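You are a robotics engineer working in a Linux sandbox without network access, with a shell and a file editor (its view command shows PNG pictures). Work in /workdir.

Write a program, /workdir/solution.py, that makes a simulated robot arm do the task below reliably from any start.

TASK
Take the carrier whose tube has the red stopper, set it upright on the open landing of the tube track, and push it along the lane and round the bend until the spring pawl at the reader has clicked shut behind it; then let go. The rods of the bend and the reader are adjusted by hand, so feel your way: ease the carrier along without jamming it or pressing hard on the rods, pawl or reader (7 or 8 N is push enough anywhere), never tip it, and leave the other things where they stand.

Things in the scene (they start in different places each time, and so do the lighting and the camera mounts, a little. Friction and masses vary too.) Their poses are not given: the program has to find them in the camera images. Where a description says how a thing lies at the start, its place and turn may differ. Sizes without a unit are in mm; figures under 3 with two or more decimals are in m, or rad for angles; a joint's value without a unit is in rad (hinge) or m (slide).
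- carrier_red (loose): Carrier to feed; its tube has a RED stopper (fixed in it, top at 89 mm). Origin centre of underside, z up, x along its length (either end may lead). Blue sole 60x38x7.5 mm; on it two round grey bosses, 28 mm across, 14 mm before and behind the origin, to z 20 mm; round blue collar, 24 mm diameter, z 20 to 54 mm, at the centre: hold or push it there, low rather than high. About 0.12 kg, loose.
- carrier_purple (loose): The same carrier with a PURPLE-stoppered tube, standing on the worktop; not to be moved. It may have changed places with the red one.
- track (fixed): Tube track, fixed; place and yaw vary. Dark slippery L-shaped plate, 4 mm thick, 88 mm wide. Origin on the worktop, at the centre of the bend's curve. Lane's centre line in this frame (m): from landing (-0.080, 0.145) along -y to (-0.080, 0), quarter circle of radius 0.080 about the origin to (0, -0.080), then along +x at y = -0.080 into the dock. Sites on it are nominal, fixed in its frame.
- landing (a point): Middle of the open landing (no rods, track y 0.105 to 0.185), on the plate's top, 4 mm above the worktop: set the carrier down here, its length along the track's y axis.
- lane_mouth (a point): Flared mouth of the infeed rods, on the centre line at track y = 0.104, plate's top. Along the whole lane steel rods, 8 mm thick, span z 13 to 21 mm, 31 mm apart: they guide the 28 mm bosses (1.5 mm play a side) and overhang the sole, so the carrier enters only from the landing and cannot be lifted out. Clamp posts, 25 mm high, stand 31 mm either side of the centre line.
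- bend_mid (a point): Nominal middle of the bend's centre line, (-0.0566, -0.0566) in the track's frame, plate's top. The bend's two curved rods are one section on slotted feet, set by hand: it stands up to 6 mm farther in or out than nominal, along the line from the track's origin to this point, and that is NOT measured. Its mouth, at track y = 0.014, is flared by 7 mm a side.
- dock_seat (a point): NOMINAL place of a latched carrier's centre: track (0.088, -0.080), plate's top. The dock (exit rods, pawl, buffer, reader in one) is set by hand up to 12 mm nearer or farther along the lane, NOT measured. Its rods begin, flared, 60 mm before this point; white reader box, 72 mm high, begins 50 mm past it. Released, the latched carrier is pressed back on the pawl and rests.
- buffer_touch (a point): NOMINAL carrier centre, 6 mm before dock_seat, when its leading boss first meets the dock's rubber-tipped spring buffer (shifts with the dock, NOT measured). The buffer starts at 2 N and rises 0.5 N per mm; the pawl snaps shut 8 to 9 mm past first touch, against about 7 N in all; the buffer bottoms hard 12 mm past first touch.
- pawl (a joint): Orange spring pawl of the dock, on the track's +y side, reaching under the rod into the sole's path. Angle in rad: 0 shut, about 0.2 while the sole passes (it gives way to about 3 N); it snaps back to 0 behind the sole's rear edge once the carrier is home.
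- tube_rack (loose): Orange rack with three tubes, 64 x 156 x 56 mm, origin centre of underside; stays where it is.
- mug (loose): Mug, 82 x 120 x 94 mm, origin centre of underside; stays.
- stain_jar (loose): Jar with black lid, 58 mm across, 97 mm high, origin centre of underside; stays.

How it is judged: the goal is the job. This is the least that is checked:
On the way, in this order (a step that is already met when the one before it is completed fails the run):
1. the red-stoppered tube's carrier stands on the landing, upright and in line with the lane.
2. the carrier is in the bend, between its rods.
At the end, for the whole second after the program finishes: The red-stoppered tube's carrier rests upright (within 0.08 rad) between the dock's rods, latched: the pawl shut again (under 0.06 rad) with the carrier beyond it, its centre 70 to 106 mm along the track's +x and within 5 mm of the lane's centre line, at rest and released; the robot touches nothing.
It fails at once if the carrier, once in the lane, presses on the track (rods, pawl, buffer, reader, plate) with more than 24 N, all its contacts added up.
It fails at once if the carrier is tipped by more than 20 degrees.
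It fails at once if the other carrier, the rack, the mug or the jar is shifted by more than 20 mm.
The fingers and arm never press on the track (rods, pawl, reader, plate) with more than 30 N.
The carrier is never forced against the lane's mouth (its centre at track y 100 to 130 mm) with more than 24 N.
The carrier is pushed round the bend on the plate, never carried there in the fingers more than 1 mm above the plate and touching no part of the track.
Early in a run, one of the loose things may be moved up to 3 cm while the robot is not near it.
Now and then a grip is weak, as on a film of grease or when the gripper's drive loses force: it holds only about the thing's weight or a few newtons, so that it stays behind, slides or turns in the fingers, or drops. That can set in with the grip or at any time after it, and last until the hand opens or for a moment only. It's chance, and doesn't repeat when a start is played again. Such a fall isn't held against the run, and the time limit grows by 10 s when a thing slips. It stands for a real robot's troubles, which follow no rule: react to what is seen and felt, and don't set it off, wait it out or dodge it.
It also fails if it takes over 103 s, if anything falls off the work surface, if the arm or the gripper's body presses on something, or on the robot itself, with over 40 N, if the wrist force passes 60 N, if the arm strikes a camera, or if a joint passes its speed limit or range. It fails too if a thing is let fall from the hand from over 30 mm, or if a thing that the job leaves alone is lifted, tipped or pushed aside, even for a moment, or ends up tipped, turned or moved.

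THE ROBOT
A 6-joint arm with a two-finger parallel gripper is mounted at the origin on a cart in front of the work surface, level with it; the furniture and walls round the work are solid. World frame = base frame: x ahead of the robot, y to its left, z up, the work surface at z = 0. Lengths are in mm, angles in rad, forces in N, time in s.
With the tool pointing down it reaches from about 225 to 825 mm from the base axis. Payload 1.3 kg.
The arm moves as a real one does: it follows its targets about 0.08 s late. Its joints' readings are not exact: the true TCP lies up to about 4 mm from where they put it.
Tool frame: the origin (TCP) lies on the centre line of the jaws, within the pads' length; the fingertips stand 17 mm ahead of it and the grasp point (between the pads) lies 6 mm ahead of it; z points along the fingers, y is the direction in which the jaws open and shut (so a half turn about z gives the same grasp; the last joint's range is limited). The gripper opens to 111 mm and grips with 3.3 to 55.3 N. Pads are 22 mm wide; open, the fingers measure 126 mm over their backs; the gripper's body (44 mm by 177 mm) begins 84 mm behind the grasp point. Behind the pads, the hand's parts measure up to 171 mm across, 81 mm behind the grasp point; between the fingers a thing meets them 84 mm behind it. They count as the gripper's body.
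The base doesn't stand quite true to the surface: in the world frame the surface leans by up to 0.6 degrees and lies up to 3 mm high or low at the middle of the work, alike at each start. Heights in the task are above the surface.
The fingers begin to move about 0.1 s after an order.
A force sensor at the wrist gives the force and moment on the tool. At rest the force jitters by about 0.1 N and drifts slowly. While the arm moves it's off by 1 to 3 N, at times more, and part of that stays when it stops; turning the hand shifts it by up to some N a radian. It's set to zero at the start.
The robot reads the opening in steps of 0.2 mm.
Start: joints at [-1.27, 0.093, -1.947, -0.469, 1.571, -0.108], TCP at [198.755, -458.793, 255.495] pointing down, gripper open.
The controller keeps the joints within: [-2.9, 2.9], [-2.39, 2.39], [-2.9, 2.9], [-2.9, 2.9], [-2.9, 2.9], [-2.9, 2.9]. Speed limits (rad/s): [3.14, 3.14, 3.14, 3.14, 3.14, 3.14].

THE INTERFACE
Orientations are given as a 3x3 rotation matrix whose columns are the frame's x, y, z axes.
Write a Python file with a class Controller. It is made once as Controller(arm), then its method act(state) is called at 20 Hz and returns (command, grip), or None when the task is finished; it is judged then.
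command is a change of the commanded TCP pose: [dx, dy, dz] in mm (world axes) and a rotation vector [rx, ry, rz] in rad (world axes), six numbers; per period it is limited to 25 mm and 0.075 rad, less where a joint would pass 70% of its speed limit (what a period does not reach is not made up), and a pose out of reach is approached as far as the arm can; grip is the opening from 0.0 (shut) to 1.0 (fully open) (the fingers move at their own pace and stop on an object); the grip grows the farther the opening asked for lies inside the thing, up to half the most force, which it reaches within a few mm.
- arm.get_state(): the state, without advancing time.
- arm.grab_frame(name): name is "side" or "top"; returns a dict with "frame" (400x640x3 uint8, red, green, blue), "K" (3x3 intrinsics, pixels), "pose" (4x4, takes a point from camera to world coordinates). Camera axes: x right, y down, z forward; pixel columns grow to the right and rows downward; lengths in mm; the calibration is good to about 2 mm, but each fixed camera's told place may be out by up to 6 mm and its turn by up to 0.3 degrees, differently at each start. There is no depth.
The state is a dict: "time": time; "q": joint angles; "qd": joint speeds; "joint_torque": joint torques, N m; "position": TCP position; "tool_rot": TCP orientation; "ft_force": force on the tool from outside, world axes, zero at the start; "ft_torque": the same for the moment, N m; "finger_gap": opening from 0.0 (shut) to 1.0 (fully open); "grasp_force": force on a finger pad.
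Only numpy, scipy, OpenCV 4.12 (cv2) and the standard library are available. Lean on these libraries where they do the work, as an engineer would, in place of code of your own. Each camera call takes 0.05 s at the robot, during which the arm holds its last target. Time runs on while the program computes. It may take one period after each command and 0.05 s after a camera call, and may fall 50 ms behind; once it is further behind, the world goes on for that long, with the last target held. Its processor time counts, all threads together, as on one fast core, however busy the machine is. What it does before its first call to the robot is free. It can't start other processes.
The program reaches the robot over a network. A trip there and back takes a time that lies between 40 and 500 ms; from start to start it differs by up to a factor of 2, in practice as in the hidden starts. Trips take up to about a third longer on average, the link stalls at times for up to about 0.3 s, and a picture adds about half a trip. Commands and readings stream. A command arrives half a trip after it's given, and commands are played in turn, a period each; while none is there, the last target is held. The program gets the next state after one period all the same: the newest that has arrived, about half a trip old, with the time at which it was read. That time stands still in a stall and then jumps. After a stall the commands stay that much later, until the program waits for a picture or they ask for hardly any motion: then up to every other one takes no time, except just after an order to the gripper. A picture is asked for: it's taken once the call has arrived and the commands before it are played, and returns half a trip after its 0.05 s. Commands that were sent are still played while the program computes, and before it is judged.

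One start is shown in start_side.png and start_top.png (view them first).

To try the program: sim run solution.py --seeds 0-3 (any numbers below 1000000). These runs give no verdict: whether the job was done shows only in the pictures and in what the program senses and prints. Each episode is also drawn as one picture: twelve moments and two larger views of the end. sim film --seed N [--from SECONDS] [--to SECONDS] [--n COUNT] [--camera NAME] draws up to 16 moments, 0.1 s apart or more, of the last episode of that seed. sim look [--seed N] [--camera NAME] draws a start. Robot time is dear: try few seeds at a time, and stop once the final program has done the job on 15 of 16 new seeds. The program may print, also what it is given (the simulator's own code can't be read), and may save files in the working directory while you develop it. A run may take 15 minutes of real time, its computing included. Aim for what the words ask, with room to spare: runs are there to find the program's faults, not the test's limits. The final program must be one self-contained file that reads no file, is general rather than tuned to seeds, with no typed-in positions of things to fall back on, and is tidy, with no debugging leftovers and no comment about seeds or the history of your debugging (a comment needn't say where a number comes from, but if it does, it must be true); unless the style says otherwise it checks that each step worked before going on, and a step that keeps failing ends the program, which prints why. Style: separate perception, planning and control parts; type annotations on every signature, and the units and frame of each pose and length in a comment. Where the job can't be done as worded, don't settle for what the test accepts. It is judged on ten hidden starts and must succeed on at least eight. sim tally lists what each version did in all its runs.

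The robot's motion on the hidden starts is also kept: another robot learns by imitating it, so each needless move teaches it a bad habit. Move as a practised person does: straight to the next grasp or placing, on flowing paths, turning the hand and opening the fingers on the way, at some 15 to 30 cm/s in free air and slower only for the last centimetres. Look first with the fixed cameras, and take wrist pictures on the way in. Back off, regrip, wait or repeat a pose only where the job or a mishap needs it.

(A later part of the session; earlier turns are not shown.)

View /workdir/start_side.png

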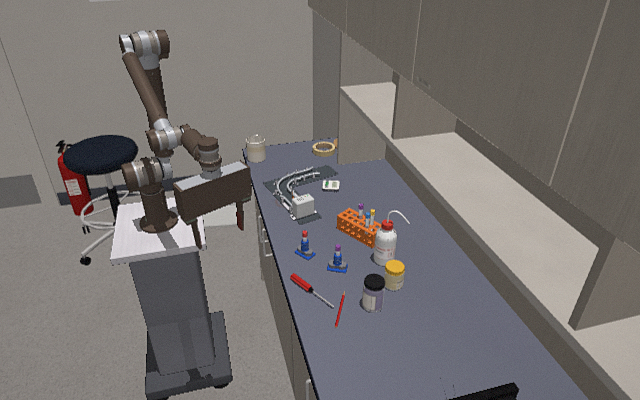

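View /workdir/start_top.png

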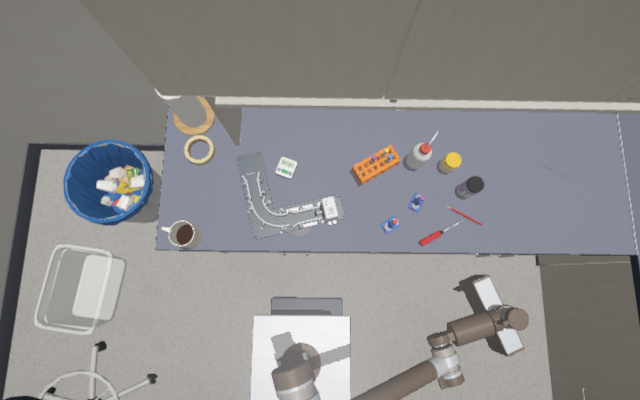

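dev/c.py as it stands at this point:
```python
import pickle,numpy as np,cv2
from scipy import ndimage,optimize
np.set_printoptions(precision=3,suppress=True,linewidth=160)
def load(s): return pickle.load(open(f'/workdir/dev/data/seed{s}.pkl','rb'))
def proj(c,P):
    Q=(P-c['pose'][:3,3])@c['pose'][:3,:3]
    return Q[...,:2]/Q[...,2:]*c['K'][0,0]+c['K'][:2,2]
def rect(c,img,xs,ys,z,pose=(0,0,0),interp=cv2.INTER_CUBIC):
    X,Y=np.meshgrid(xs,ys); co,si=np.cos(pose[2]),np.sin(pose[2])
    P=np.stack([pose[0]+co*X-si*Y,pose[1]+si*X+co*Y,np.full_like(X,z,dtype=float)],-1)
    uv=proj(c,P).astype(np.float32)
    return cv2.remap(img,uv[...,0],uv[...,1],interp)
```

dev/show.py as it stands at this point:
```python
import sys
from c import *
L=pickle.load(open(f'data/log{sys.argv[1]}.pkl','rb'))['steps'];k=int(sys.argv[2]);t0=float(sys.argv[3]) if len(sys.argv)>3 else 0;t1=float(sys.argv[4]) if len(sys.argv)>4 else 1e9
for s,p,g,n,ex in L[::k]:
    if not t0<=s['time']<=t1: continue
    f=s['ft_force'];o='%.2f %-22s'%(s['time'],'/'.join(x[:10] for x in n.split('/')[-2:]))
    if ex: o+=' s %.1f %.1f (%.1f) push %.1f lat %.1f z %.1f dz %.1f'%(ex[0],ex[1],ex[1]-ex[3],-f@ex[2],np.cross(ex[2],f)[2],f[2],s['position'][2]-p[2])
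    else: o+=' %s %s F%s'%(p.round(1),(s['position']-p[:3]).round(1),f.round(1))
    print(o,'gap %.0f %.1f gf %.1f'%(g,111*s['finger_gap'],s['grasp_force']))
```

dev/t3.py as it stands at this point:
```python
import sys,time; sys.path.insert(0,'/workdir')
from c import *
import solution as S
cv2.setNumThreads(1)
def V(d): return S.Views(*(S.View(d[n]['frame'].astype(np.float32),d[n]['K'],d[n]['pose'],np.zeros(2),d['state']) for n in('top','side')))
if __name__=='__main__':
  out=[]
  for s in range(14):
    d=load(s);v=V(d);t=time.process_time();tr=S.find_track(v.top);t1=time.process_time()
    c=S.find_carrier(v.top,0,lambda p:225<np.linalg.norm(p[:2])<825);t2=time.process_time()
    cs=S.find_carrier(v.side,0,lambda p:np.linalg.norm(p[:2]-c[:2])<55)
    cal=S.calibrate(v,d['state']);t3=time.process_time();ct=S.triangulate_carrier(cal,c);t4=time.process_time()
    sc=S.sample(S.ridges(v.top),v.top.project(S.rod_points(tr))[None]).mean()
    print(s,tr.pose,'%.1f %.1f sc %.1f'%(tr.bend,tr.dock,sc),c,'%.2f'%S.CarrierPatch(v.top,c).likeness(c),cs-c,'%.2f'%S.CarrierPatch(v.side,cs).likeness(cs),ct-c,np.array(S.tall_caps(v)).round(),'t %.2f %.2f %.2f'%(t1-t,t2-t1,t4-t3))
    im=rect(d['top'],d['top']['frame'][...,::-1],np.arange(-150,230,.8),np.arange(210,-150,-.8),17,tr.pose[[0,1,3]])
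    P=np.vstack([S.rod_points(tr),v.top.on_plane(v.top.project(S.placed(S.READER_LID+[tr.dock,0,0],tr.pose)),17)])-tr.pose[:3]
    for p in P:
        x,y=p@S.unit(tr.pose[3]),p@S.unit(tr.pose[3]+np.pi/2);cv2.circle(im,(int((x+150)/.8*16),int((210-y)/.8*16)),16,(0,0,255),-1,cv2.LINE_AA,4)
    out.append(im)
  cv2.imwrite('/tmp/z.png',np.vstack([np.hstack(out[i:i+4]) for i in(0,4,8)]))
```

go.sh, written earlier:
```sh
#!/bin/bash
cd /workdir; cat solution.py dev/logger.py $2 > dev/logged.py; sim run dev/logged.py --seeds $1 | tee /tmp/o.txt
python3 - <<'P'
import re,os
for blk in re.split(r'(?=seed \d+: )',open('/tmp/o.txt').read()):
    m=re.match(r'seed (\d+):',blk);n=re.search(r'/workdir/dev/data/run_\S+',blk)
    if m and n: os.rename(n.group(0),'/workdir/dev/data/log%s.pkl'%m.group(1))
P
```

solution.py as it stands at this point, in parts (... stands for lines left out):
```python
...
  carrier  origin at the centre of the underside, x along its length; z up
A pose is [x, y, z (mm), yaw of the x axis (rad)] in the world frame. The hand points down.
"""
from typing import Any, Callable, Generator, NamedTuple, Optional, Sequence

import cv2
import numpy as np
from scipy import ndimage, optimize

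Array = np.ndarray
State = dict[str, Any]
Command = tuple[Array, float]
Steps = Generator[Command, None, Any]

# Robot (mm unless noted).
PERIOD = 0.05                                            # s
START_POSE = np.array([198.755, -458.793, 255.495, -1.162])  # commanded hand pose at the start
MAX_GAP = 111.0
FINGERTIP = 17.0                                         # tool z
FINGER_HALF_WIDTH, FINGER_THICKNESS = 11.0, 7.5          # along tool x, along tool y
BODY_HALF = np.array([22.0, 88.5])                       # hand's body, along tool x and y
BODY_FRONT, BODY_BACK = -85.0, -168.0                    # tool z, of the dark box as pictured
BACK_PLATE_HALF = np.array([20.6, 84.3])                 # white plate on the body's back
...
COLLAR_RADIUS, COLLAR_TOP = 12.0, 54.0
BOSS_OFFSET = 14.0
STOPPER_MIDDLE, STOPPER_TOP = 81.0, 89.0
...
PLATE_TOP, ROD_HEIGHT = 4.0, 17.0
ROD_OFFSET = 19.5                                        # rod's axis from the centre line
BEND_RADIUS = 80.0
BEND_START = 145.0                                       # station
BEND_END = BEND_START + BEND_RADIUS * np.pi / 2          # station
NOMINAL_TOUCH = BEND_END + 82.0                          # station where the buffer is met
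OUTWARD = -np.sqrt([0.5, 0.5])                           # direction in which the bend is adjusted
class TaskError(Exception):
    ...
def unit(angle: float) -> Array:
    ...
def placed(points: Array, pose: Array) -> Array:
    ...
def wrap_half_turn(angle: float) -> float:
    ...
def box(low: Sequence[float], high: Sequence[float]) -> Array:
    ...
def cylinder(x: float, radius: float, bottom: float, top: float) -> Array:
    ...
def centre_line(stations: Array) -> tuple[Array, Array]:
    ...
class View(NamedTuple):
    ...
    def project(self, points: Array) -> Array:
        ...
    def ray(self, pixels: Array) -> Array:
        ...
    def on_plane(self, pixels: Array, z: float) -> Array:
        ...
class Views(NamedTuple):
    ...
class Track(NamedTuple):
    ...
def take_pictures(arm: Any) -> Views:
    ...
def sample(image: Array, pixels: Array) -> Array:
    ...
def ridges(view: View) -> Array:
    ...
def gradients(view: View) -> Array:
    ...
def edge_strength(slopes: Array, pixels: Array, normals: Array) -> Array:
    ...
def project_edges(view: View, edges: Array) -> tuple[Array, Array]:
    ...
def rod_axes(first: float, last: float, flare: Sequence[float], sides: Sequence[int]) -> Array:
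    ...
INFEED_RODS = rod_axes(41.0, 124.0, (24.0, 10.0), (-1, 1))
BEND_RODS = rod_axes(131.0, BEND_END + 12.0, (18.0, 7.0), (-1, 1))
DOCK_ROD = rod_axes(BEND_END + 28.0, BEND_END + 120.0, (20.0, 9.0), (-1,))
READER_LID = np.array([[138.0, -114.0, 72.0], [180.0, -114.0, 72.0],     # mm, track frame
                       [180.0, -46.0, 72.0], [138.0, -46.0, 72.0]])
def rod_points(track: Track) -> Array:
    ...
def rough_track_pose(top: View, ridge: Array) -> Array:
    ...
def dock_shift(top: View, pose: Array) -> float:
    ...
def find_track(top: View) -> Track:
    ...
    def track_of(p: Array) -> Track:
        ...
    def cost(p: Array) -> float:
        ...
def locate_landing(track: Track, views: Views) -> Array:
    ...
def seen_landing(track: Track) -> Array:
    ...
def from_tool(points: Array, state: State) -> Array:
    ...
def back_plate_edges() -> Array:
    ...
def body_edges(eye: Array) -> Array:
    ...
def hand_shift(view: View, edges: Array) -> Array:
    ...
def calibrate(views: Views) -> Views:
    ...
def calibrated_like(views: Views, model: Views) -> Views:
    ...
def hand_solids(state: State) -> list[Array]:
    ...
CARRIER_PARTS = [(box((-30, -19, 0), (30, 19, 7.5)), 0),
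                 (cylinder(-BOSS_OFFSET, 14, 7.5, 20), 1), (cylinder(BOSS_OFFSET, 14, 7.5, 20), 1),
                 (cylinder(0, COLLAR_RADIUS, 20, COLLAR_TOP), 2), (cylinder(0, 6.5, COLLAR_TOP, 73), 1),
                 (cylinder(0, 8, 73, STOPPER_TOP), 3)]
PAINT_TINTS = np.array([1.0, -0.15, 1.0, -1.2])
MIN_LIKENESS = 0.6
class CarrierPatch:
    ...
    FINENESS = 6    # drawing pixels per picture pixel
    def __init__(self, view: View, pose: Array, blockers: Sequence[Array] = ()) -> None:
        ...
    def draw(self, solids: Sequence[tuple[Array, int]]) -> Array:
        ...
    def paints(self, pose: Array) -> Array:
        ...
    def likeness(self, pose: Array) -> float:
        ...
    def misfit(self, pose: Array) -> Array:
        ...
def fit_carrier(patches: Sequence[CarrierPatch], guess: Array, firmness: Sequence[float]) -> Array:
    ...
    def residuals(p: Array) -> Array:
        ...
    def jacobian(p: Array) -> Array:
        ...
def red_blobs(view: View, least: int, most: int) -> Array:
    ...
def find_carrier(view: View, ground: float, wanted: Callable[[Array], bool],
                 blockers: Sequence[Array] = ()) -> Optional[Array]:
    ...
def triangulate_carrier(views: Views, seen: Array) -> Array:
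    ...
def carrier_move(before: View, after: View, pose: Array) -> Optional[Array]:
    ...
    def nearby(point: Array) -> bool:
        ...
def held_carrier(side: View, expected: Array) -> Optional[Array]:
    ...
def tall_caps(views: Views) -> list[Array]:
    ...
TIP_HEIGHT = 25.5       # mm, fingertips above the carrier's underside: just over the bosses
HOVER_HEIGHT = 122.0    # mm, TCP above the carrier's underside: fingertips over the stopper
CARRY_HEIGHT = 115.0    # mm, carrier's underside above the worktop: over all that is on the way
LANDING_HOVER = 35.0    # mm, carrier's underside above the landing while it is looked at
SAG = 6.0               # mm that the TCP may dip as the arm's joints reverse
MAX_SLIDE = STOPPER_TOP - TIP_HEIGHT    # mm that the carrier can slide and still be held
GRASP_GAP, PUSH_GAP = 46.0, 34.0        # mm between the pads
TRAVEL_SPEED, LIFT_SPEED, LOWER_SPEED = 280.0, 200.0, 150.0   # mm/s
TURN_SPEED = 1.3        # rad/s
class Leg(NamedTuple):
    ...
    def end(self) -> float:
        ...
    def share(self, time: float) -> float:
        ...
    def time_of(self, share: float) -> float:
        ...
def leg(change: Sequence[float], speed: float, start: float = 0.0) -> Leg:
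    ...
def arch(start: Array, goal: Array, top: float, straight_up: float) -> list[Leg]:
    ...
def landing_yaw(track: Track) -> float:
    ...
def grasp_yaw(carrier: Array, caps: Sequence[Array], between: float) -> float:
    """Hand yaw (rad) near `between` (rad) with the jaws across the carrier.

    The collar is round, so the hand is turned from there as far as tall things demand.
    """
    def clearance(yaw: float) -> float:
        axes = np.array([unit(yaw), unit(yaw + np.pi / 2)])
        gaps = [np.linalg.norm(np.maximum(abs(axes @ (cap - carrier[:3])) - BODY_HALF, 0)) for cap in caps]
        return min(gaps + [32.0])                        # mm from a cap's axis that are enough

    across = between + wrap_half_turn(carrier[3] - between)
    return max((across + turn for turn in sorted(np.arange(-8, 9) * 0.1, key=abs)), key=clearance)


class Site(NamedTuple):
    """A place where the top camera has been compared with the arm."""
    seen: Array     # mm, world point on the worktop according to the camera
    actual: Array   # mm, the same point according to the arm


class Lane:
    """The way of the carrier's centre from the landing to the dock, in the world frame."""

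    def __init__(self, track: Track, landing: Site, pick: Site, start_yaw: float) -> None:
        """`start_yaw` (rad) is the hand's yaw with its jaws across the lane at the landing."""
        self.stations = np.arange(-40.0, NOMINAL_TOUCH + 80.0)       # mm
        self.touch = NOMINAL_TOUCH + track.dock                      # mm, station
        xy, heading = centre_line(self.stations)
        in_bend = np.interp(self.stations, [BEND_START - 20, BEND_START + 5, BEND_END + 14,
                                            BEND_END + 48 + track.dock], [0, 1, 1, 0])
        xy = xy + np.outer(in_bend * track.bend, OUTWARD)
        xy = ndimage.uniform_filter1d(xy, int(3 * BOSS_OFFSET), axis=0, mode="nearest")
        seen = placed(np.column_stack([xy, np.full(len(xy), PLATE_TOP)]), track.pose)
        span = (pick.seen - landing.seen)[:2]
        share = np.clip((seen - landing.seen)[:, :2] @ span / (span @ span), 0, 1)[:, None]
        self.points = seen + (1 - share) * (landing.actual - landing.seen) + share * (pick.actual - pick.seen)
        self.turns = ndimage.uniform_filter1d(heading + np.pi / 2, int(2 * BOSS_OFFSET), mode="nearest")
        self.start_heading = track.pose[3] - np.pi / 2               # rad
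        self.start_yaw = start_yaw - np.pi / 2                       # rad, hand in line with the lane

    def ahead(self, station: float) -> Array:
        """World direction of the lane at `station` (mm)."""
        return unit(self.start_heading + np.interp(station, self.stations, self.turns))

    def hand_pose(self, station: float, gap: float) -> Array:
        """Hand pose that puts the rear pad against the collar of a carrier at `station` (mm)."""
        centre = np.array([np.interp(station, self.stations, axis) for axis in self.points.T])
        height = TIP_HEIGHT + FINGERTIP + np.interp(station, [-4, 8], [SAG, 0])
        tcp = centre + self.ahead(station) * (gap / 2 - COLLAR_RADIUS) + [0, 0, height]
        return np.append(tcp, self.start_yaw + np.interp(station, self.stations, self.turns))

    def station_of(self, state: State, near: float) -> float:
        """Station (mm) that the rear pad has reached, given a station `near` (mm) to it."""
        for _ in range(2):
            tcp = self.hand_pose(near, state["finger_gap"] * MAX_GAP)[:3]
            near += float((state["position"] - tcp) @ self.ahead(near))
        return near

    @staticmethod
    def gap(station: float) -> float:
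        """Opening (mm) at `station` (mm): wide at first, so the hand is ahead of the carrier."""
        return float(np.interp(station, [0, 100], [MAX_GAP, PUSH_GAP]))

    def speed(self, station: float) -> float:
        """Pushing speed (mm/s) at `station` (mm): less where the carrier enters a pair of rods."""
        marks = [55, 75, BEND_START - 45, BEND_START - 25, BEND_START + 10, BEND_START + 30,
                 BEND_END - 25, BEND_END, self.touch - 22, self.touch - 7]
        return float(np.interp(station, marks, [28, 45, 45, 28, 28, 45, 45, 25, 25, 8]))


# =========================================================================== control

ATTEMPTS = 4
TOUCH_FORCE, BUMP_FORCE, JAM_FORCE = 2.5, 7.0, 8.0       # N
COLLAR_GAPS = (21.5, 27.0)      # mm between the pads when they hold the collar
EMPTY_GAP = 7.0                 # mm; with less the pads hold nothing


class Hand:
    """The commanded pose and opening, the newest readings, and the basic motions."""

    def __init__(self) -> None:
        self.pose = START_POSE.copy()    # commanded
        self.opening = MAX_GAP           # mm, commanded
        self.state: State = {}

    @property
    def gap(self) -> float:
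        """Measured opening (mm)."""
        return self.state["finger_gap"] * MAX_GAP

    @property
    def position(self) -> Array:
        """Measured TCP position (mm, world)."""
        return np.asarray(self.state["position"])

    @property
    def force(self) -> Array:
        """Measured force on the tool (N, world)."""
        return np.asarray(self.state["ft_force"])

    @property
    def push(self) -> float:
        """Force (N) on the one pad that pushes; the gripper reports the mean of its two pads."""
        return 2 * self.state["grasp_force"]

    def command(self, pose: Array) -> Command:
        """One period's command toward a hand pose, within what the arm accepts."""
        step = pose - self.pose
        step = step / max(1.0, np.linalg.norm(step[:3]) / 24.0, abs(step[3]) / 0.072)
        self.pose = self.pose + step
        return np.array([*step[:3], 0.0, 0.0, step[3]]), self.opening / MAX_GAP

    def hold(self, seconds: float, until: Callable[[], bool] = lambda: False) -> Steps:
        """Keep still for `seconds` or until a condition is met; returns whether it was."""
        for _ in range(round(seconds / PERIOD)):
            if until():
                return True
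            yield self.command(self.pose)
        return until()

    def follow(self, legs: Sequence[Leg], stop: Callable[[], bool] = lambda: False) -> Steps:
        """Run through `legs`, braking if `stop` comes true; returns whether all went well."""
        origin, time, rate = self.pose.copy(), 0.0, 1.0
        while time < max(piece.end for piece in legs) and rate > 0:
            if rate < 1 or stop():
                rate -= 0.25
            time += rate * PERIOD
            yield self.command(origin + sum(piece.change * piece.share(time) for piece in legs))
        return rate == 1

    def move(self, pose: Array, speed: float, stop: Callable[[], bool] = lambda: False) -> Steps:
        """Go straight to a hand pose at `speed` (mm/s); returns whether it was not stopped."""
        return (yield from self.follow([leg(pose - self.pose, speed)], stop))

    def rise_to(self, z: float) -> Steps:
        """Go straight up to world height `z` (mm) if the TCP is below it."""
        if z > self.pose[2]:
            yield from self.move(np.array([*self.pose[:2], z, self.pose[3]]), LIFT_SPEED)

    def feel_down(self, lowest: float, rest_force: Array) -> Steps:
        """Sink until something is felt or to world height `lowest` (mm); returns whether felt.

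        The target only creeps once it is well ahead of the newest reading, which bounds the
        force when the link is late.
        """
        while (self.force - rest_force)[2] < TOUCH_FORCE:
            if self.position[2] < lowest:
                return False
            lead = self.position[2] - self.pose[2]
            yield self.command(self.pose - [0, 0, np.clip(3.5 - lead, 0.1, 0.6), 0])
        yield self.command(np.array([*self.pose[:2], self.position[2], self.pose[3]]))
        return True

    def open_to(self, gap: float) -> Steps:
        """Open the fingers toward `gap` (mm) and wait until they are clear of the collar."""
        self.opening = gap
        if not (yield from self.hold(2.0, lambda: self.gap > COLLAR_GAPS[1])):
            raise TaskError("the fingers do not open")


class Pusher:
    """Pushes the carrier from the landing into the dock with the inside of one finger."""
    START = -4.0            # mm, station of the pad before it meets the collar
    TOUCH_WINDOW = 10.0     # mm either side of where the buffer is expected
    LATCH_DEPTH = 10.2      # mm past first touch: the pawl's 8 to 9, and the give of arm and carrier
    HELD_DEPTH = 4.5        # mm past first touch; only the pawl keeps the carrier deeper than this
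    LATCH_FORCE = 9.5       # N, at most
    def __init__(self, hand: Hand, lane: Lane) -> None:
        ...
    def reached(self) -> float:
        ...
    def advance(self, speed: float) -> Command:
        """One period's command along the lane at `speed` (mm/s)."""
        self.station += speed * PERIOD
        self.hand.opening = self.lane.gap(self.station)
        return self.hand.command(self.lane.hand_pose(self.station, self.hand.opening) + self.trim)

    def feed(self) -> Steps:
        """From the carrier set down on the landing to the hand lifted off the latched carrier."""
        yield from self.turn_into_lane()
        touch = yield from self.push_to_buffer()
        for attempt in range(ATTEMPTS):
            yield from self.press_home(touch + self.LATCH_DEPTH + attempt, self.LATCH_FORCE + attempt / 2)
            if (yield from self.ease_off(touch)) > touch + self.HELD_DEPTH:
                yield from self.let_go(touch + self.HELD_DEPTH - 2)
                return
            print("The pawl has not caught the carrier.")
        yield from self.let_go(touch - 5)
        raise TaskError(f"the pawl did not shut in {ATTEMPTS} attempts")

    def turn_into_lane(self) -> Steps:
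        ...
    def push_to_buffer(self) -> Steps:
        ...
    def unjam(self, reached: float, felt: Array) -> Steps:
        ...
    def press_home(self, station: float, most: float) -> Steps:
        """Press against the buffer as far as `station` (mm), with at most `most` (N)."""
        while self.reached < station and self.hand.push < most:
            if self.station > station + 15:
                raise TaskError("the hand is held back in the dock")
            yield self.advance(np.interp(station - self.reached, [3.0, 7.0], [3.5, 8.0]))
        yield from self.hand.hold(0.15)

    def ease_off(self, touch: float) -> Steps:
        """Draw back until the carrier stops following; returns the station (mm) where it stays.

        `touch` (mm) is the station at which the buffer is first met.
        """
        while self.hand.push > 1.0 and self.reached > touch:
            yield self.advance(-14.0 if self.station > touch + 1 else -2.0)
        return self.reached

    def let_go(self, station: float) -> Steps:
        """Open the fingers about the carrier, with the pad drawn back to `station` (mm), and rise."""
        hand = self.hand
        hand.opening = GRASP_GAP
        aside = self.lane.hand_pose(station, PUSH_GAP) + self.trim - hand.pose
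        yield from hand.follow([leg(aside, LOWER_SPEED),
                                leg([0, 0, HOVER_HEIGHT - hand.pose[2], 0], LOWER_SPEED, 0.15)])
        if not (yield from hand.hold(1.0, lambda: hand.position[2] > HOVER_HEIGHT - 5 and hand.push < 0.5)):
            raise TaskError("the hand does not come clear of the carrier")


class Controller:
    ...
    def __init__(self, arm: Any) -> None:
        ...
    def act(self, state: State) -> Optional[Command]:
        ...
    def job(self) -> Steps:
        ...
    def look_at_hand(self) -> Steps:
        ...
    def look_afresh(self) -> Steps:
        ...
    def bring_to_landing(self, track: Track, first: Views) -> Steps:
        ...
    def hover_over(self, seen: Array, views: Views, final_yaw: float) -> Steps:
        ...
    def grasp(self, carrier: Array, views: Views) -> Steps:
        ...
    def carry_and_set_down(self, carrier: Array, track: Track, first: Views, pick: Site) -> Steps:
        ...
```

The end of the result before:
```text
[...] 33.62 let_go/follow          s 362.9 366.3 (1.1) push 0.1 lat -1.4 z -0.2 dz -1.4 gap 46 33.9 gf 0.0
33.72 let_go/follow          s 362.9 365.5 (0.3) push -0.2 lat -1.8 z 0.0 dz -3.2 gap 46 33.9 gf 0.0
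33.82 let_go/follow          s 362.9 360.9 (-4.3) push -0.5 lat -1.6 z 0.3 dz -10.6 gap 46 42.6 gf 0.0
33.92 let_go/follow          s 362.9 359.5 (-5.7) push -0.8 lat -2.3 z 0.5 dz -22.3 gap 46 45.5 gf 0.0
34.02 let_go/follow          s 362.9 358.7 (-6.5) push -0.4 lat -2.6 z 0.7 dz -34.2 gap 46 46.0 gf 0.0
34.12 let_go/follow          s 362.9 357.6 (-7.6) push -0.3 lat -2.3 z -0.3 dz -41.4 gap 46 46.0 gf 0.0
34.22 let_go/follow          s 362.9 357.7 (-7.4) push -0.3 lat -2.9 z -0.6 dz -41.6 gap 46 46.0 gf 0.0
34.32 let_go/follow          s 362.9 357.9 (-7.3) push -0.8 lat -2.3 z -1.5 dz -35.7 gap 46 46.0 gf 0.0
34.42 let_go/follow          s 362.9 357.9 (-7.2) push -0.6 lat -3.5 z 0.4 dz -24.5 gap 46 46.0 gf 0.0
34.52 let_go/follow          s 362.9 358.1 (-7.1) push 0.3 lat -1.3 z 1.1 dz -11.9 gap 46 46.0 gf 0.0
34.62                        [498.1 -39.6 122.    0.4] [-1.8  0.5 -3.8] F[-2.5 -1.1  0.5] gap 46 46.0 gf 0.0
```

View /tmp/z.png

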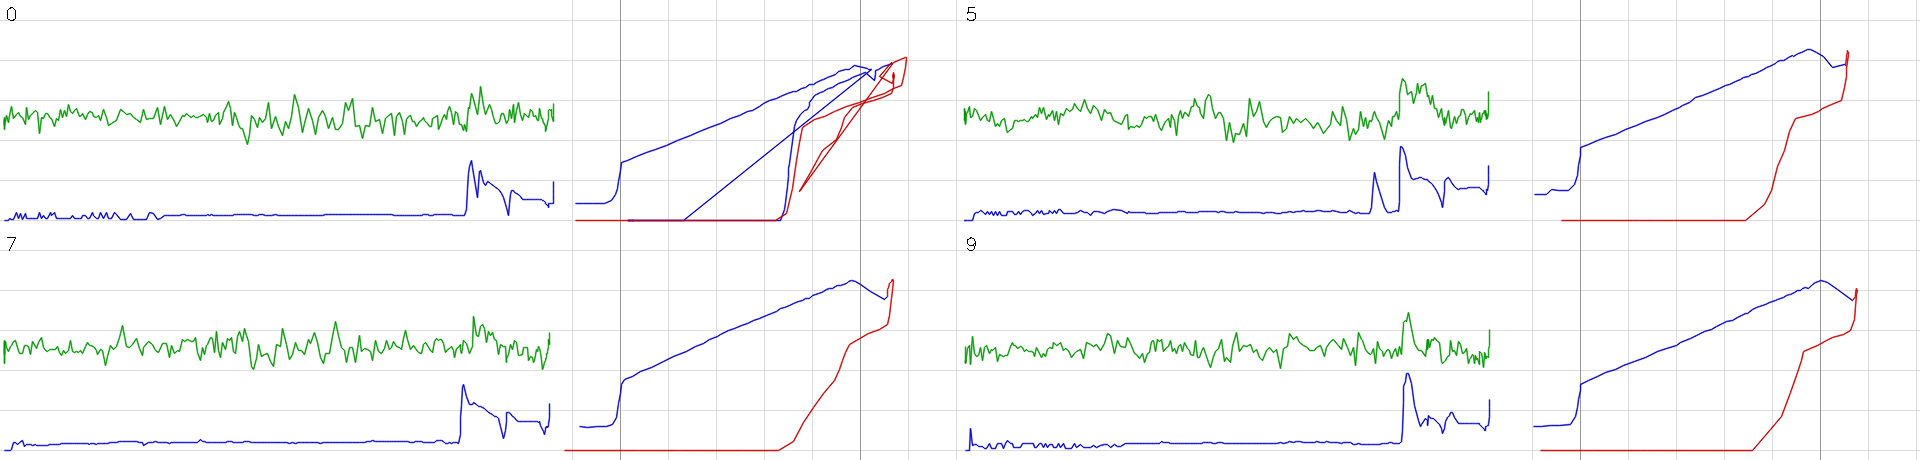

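```bash
cd /workdir/dev; python3 - <<'E'
from c import *
for sd in (0,5,7,9):
    L=pickle.load(open(f'data/log{sd}.pkl','rb'))['steps']
    i0=[i for i,x in enumerate(L) if 'turn_into' in x[3]][0]
    z0=L[i0-1][1][2];pb=[x for x in L if 'push_to' in x[3]]
    print(sd,'setdown z',z0.round(1),'push z',pb[20][1][2].round(1),np.array([x[0]['position'][2]-pb[20][1][2] for x in L[i0:i0+54:3]]).round(1))
    pre=pb[-25:-5];ph=[x for x in L if 'press_home' in x[3] and x[0]['grasp_force']>3]
    dF=np.mean([x[0]['ft_force'] for x in ph],0)-np.mean([x[0]['ft_force'] for x in pre],0);dM=1000*(np.mean([x[0]['ft_torque'] for x in ph],0)-np.mean([x[0]['ft_torque'] for x in pre],0))
    a=ph[0][4][2];b=np.cross([0,0,1],a);f=np.array([dF@a,dF@b,dF[2]]);m=np.array([dM@a,dM@b,dM[2]])
    print('   F',f,'M',m,'lateral',(-17*f[1]-m[2])/f[0],'height',(m[1]-17*f[2])/f[0])
E
python3 show.py 9 2 8 13
```

```text
0 setdown z 45.0 push z 44.4 [-4.2 -3.2 -3.1 -2.4  1.8  2.2  2.5  2.6  2.7  2.8  2.8  2.9  2.9  4.4  4.   2.6  0.6 -0.1]
   F [-6.026 -1.018  3.318] M [-202.971 1283.224    9.593] lateral -1.278962351512623 height -203.57620178210564
5 setdown z 46.2 push z 42.9 [-1.1 -1.1 -0.8  0.3  2.9  2.5  2.8  2.9  3.   3.1  3.2  3.2  3.3  4.6  3.9  2.2  0.6 -0.1]
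   F [-5.892 -1.759  3.589] M [-391.196 1244.039   22.062] lateral -1.3320136230374067 height -200.7698542306923
7 setdown z 44.5 push z 45.2 [-3.3 -3.4 -3.1 -3.4  1.4  0.8  1.   1.2  1.3  1.4  1.4  3.1  3.8  3.9  4.6  3.4  2.2  0. ]
   F [-6.262 -0.561  4.482] M [-113.872 1305.387   -5.248] lateral -2.36137637149649 height -196.28870417753043
9 setdown z 46.4 push z 46.7 [-4.2 -4.  -3.9 -2.5  2.   1.5  1.7  1.8  1.9  2.   2.1  2.1  2.7  4.2  3.4  1.9 -0.  -0.1]
   F [-6.143 -1.709  3.986] M [-358.293 1292.885   24.239] lateral -0.7834911756953885 height -199.41933023337143
8.16 move/follow            [632.2 239.8  76.2   0.4] [-0.3  0.6  0.4] F[-0.5  0.6 -1.6] gap 0 23.4 gf 27.7
8.26 move/follow            [631.9 239.9  73.6   0.4] [0.1 0.5 3.1] F[-0.4  0.3 -1.3] gap 0 23.4 gf 27.6
8.35 move/follow            [631.4 240.   68.1   0.4] [0.7 0.5 8.5] F[-1.   0.5 -1.5] gap 0 23.4 gf 27.7
8.45 move/follow            [630.6 240.1  61.    0.4] [ 1.9  0.4 14.8] F[-0.6  0.4 -1.9] gap 0 23.4 gf 27.6
8.56 move/follow            [630.  240.2  54.7   0.4] [ 3.8  0.8 18.1] F[-0.8  0.6 -1. ] gap 0 23.4 gf 27.6
8.64 move/follow            [629.6 240.3  51.    0.4] [ 4.9  0.8 17.6] F[-0.6  1.  -1. ] gap 0 23.4 gf 27.7
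8.76 move/follow            [629.5 240.3  50.    0.4] [2.4 0.2 8.4] F[-1.1  1.2 -1.8] gap 0 23.4 gf 27.7
8.86 carry_and_/feel_down   [629.5 240.3  49.4   0.4] [ 1.1 -0.3  3.3] F[ 0.2  0.4 -2.1] gap 0 23.4 gf 27.6
8.95 carry_and_/feel_down   [629.5 240.3  48.2   0.4] [ 0.8 -0.4  2.4] F[-0.7  0.8 -2. ] gap 0 23.4 gf 27.6
9.06 carry_and_/feel_down   [629.5 240.3  47.    0.4] [ 0.8 -0.3  3.4] F[-0.6  0.6 -1.7] gap 0 23.4 gf 27.6
9.15 carry_and_/feel_down   [629.5 240.3  46.    0.4] [ 0.7 -0.4  3.4] F[-0.5  0.7 -1.3] gap 0 23.4 gf 27.7
9.25 carry_and_/feel_down   [629.5 240.3  44.8   0.4] [ 0.4 -0.4  3. ] F[-0.7  0.4 -1.3] gap 0 23.4 gf 27.6
9.36 carry_and_/feel_down   [629.5 240.3  43.6   0.4] [ 0.4 -0.5  3. ] F[-0.8  0.7 -1. ] gap 0 23.4 gf 27.7
9.46 carry_and_/feel_down   [629.5 240.3  43.    0.4] [ 1.  -0.3  3.5] F[-1.1  0.3  0.5] gap 0 23.4 gf 27.7
9.55 open_to/hold           [629.5 240.3  46.4   0.4] [ 1.6 -0.2 -0.1] F[-0.9  0.   2.3] gap 46 23.4 gf 27.7
9.65 open_to/hold           [629.5 240.3  46.4   0.4] [ 2.2 -0.  -0.1] F[-1.6 -0.2  4.6] gap 46 23.4 gf 27.7
9.76 open_to/hold           [629.5 240.3  46.4   0.4] [ 2.1 -0.  -0.2] F[0.  0.4 4.6] gap 46 23.4 gf 27.7
9.85 feed/turn_into_        s -4.0 -1.1 (-351.0) push 0.2 lat 0.3 z -0.5 dz -3.9 gap 46 29.9 gf 0.0
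9.96 feed/turn_into_        s -4.0 -8.0 (-357.9) push 0.2 lat -0.9 z 0.8 dz -3.8 gap 46 43.3 gf 0.0
10.05 feed/turn_into_        s -4.0 -7.9 (-357.8) push -1.2 lat -1.0 z -1.3 dz -8.1 gap 49 45.5 gf 0.0
10.16 feed/turn_into_        s -4.0 -8.9 (-358.8) push -0.3 lat -1.0 z 0.9 dz -9.3 gap 55 46.0 gf 0.0
10.26 feed/turn_into_        s -4.0 -8.0 (-358.0) push -0.0 lat -0.8 z -0.7 dz -10.4 gap 63 46.7 gf 0.0
10.36 feed/turn_into_        s -4.0 -10.1 (-360.0) push 0.5 lat -0.7 z -0.8 dz -6.5 gap 72 49.6 gf 0.0
10.45 feed/turn_into_        s -4.0 -11.1 (-361.0) push -0.0 lat -1.1 z -0.3 dz -4.1 gap 81 54.6 gf 0.0
10.56 feed/turn_into_        s -4.0 -9.8 (-359.7) push -0.0 lat -1.7 z -0.6 dz -4.7 gap 90 63.3 gf 0.0
10.66 feed/turn_into_        s -4.0 -9.0 (-358.9) push 0.4 lat 0.1 z -1.5 dz -4.5 gap 99 72.0 gf 0.0
10.76 feed/turn_into_        s -4.0 -8.2 (-358.1) push -0.5 lat -0.1 z 0.2 dz -4.5 gap 106 81.1 gf 0.0
10.84 feed/turn_into_        s -4.0 -7.4 (-357.3) push 0.3 lat 0.5 z 0.6 dz -4.4 gap 110 88.4 gf 0.0
10.96 feed/turn_into_        s -4.0 -6.3 (-356.3) push 0.8 lat 0.0 z 0.8 dz -4.3 gap 111 98.7 gf 0.0
11.04 feed/turn_into_        s -4.0 -5.4 (-355.3) push 0.0 lat -1.0 z -0.9 dz -4.2 gap 111 105.0 gf 0.0
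11.15 feed/turn_into_        s -4.0 -3.9 (-353.8) push -0.7 lat 0.2 z -0.3 dz -4.1 gap 111 109.5 gf 0.0
11.26 feed/turn_into_        s -4.0 -3.0 (-352.9) push 1.2 lat 0.6 z -0.4 dz -4.1 gap 111 110.7 gf 0.0
11.35 feed/turn_into_        s -4.0 -2.9 (-352.8) push -0.4 lat 0.0 z -1.0 dz -4.1 gap 111 111.0 gf 0.0
11.45 feed/turn_into_        s -4.0 -2.8 (-352.8) push -0.2 lat 0.5 z 0.1 dz -4.1 gap 111 111.0 gf 0.0
11.55 feed/push_to_bu        s -3.1 -2.8 (-352.8) push -0.2 lat 0.6 z -0.2 dz -3.6 gap 111 111.0 gf 0.0
11.65 feed/push_to_bu        s -1.0 -3.1 (-353.0) push -0.7 lat 0.3 z -0.6 dz -2.0 gap 111 111.0 gf 0.0
11.76 feed/push_to_bu        s 1.8 -3.2 (-353.1) push -0.1 lat 0.1 z -0.7 dz 0.9 gap 110 111.0 gf 0.0
11.86 feed/push_to_bu        s 4.6 -1.7 (-351.6) push -0.4 lat 0.1 z 0.1 dz 2.3 gap 107 111.0 gf 0.0
11.95 feed/push_to_bu        s 7.4 0.3 (-349.6) push 0.4 lat 0.5 z -0.7 dz 3.0 gap 105 111.0 gf 0.5
12.06 feed/push_to_bu        s 10.2 2.7 (-347.2) push 0.1 lat 0.6 z -0.2 dz 2.5 gap 103 109.3 gf 0.1
12.15 feed/push_to_bu        s 13.0 5.4 (-344.5) push 0.2 lat -0.5 z -0.3 dz 1.2 gap 101 107.4 gf 0.1
12.25 feed/push_to_bu        s 15.8 8.4 (-341.5) push 0.4 lat 0.6 z -0.5 dz -0.1 gap 99 105.2 gf 0.1
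12.35 feed/push_to_bu        s 18.6 11.3 (-338.7) push 0.4 lat 0.1 z 0.2 dz -0.1 gap 97 103.0 gf 0.0
12.45 feed/push_to_bu        s 21.4 14.0 (-335.9) push 0.0 lat -0.2 z 0.0 dz -0.0 gap 95 100.9 gf 0.0
12.55 feed/push_to_bu        s 24.2 16.8 (-333.2) push -0.0 lat 0.6 z 0.1 dz 0.0 gap 92 98.7 gf 0.0
12.66 feed/push_to_bu        s 27.0 19.7 (-330.2) push 0.4 lat 0.3 z -0.2 dz 0.1 gap 90 96.5 gf 0.2
12.75 feed/push_to_bu        s 29.8 22.3 (-327.6) push 0.1 lat 0.5 z -0.3 dz 0.1 gap 88 94.4 gf 0.0
12.84 feed/push_to_bu        s 32.6 24.8 (-325.1) push 0.2 lat 0.3 z -0.3 dz 0.2 gap 86 92.4 gf 0.2
12.96 feed/push_to_bu        s 35.4 28.0 (-321.9) push 0.3 lat 0.3 z 0.4 dz 0.2 gap 84 90.0 gf 0.2
```

```bash
cd /workdir/dev; python3 - <<'E'
from t3 import *
L=pickle.load(open(f'data/log9.pkl','rb'))['steps']
print([ (round(2*x[0]['grasp_force'],1), round(float(x[0]['tool_rot'][:,2]@x[4][2]),4)) for x in L if 'press_home' in x[3]][::6])
r=[]
for s in range(14):
    v=V(load(s)).top;tr=S.find_track(v);sl=S.gradients(v);o=[]
    for x0,sg in((138,1),(180,-1)):
        xs=np.arange(-5,5,.1)
        o.append(xs[np.argmax([S.edge_strength(sl,*(lambda p,n:(p[None],n))(*S.project_edges(v,S.placed(np.array([[(x0+tr.dock+x,-110,72),(x0+tr.dock+x,-50,72),(x0+tr.dock+x+sg*9,-80,72)]]),tr.pose))))[0] for x in xs])])
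    r.append(o)
print(np.array(r).T,np.mean(r,0))
E
cd /workdir; python3 - <<'E'
s=open('solution.py').read()
def rep(a,b):
    global s
    assert s.count(a)==1,(s.count(a),a)
    s=s.replace(a,b)
rep("from scipy import ndimage, optimize\n","from scipy import ndimage, optimize\nfrom scipy.spatial.transform import Rotation\n")
rep('''        self.state: State = {}
''','''        self.lean = 0.0                  # rad about the tool's x axis; the fingertips go toward tool +y
        self.attitude = self.wanted_attitude()   # commanded, world
        self.state: State = {}
''')
rep('''    def command(self, pose''','''    def wanted_attitude(self) -> Rotation:
        """The tool's orientation in the world for the present yaw and lean."""
        return Rotation.from_euler("ZX", [self.pose[3], np.pi - self.lean])

    def command(self, pose''')
rep('''        return np.array([*step[:3], 0.0, 0.0, step[3]]), self.opening / MAX_GAP
''','''        before, self.attitude = self.attitude, self.wanted_attitude()
        return np.append(step[:3], (self.attitude * before.inv()).as_rotvec()), self.opening / MAX_GAP
''')
rep('''        height = TIP_HEIGHT + FINGERTIP + np.interp(station, [-4, 8], [SAG, 0])
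        tcp = centre + self.ahead(station) * (gap / 2 - COLLAR_RADIUS) + [0, 0, height]
''','''        lean = self.lean(station)
        height = TIP_HEIGHT + FINGERTIP + lean * gap / 2 + np.interp(station, [-4, 8], [SAG, 0])
        tcp = centre + self.ahead(station) * (gap / 2 - COLLAR_RADIUS - lean * FINGERTIP) + [0, 0, height]
''')
rep('''    def speed(self, station''','''    @staticmethod
    def lean(station: float) -> float:
        """The hand's lean (rad) at `station` (mm): the fingertip leads, so that it pushes low."""
        return float(np.interp(station, [100, 200], [0.0, 0.06]))

    def speed(self, station''')
rep('''        self.hand.opening = self.lane.gap(self.station)
''','''        self.hand.opening, self.hand.lean = self.lane.gap(self.station), self.lane.lean(self.station)
''')
rep("np.array([*self.pose[:2], self.position[2], self.pose[3]]))\n        return True","np.array([*self.pose[:2], self.position[2] + SAG / 2, self.pose[3]]))\n        return True")
rep("if (yield from self.ease_off(touch)) > touch + self.HELD_DEPTH:\n                yield from self.let_go(touch + self.HELD_DEPTH - 2)","if (yield from self.ease_off(touch)):\n                yield from self.let_go(touch + 2)")
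rep('''    HELD_DEPTH = 4.5        # mm past first touch; only the pawl keeps the carrier deeper than this
''','')
old=s[s.index("    def ease_off"):s.index("    def let_go")]
rep(old,'''    def ease_off(self, touch: float) -> Steps:
        """Draw back toward `touch`, the buffer's station (mm); returns whether the pawl holds.

        Unlatched, the carrier follows the finger and passes on the buffer's force, less friction.
        """
        while (depth := self.reached - touch) > 1.5:
            if self.hand.push < 0.3 * (BUFFER_PRELOAD + BUFFER_RATE * depth):
                return True
            if self.station < touch - 10:
                raise TaskError("the hand is held back in the dock")
            yield self.advance(-16.0 if self.station > touch + 1 else -2.0)
        return False

''')
rep('''OUTWARD =''','''BUFFER_PRELOAD, BUFFER_RATE = 2.0, 0.5                   # N, N/mm
OUTWARD =''')
rep("self.touch - 22, self.touch - 7]","self.touch - 22, self.touch - 8]")
rep("TOUCH_WINDOW = 10.0","TOUCH_WINDOW = 12.0")
rep("LATCH_DEPTH = 10.2","LATCH_DEPTH = 10.4")
open('solution.py','w').write(s)
E
python3 -c "
from scipy.spatial.transform import Rotation as R;import numpy as np
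print(R.from_euler('ZX',[0.3,np.pi-.06]).as_matrix().round(3))"
```

```text
[(3.0, -0.0027), (4.2, -0.0046), (5.4, -0.0045), (6.2, -0.0061), (6.8, -0.0072), (7.3, -0.008), (7.6, -0.0088), (8.0, -0.0094), (8.4, -0.0104), (7.5, -0.0087)]
[[ 0.4 -0.4 -0.1  0.9  0.2 -0.  -0.1  0.3  0.2  0.2 -0.   0.1  0.1  0.3]
 [-0.2  0.2  0.3 -0.9 -0.2  0.1  0.3 -0.9 -0.6 -0.7 -0.1  0.2 -0.2 -0.5]] [ 0.15  -0.229]
[[ 0.955  0.295  0.018]
 [ 0.296 -0.954 -0.057]
 [ 0.     0.06  -0.998]]
```

```bash
cd /workdir; python3 - <<'E'
s=open('solution.py').read()
def rep(a,b):
    global s
    assert s.count(a)==1,(s.count(a),a)
    s=s.replace(a,b)
rep('''hand in line with the lane
''','''hand in line with the lane
        self.sense = np.sign(np.sin(self.start_yaw - self.start_heading))   # +1 if tool +y points ahead
''')
rep("self.lane.gap(self.station), self.lane.lean(self.station)","self.lane.gap(self.station), self.lane.sense * self.lane.lean(self.station)")
open('solution.py','w').write(s)
E
dev/go.sh 1,10,12,13 | grep -vE "calibrate|drawn|run_"; cd dev; python3 summ.py 1 10 12 13
```

View /tmp/z.png

```text
seed 1: ran (29.74 s, 0.28 s of it while the program computed)
  peaks (forces smoothed over 0.04 s; joint_speed as a share of its limit): {'wrist_N': 8.37, 'joint_speed': 0.42}
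  printed:
       find_track [504.76 102.63   0.     5.16  -1.96  -1.5 ] 0.39s
       triangulate_carrier [ 478.44 -299.55   -9.88    2.52] 0.14s
       carrier_move [0. 0. 0. 0.] 0.14s
       locate_landing [603.59 232.17   2.  ] 0.03s
       held_carrier [602.62 231.13  29.84   0.49] 0.17s
    The carrier is latched.
seed 10: ran (30.49 s, 0.26 s of it while the program computed)
  peaks (forces smoothed over 0.04 s; joint_speed as a share of its limit): {'wrist_N': 9.37, 'joint_speed': 0.42}
  printed:
       find_track [500.01  40.46   0.     5.17  -2.2   -0.75] 0.42s
       triangulate_carrier [ 466.45 -362.05   -7.96    0.62] 0.15s
       carrier_move [0. 0. 0. 0.] 0.15s
       locate_landing [593.57 175.45   1.5 ] 0.04s
       held_carrier [596.22 173.17  32.02   0.47] 0.13s
    The carrier is latched.
seed 12: ran (29.26 s, 0.29 s of it while the program computed)
  peaks (forces smoothed over 0.04 s; joint_speed as a share of its limit): {'wrist_N': 8.89, 'joint_speed': 0.42}
  printed:
       find_track [507.44  36.88   0.     4.85  -1.56  -5.5 ] 0.49s
       triangulate_carrier [ 582.81 -355.58   -7.8     2.24] 0.14s
       carrier_move [0. 0. 0. 0.] 0.16s
       locate_landing [638.71 133.     1.5 ] 0.03s
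       held_carrier [642.34 133.23  32.74   0.14] 0.12s
    The carrier is latched.
seed 13: ran (31.09 s, 0.29 s of it while the program computed)
  peaks (forces smoothed over 0.04 s; joint_speed as a share of its limit): {'wrist_N': 9.75, 'joint_speed': 0.42}
  printed:
       find_track [513.07  60.87   0.     4.88  -4.91  13.  ] 0.47s
       triangulate_carrier [ 497.02 -252.33   -7.28    1.14] 0.16s
       carrier_move [ 15.16 -22.89   0.     0.09] 0.15s
    The carrier has been moved.
       locate_landing [636.11 163.06   2.5 ] 0.03s
       held_carrier [638.89 164.63  33.25   0.15] 0.19s
    The carrier is latched.
4 run
1 T 28.3 touch err -4.3 maxdepth 10.9 peak 7.6 rest 7.5 | lane max 2.8 at 289 | dz -0.3 5.0 turn dz -7.3 | feel 17 steps F 6.6 | Fz dock 3.5 lat 2.1
10 T 29.0 touch err -3.1 maxdepth 11.0 peak 8.2 rest 7.1 | lane max 3.7 at 291 | dz -0.6 4.5 turn dz -6.7 | feel 14 steps F 8.8 | Fz dock 4.1 lat 2.2
12 T 27.9 touch err -3.0 maxdepth 11.0 peak 8.0 rest 7.3 | lane max 3.4 at 286 | dz -0.9 3.3 turn dz -7.2 | feel 12 steps F 6.2 | Fz dock 4.1 lat 1.9
13 T 29.6 touch err -3.1 maxdepth 11.3 peak 8.8 rest 7.8 | lane max 3.8 at 304 | dz -0.5 4.2 turn dz -6.8 | feel 14 steps F 4.9 | Fz dock 4.7 lat 0.9
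```

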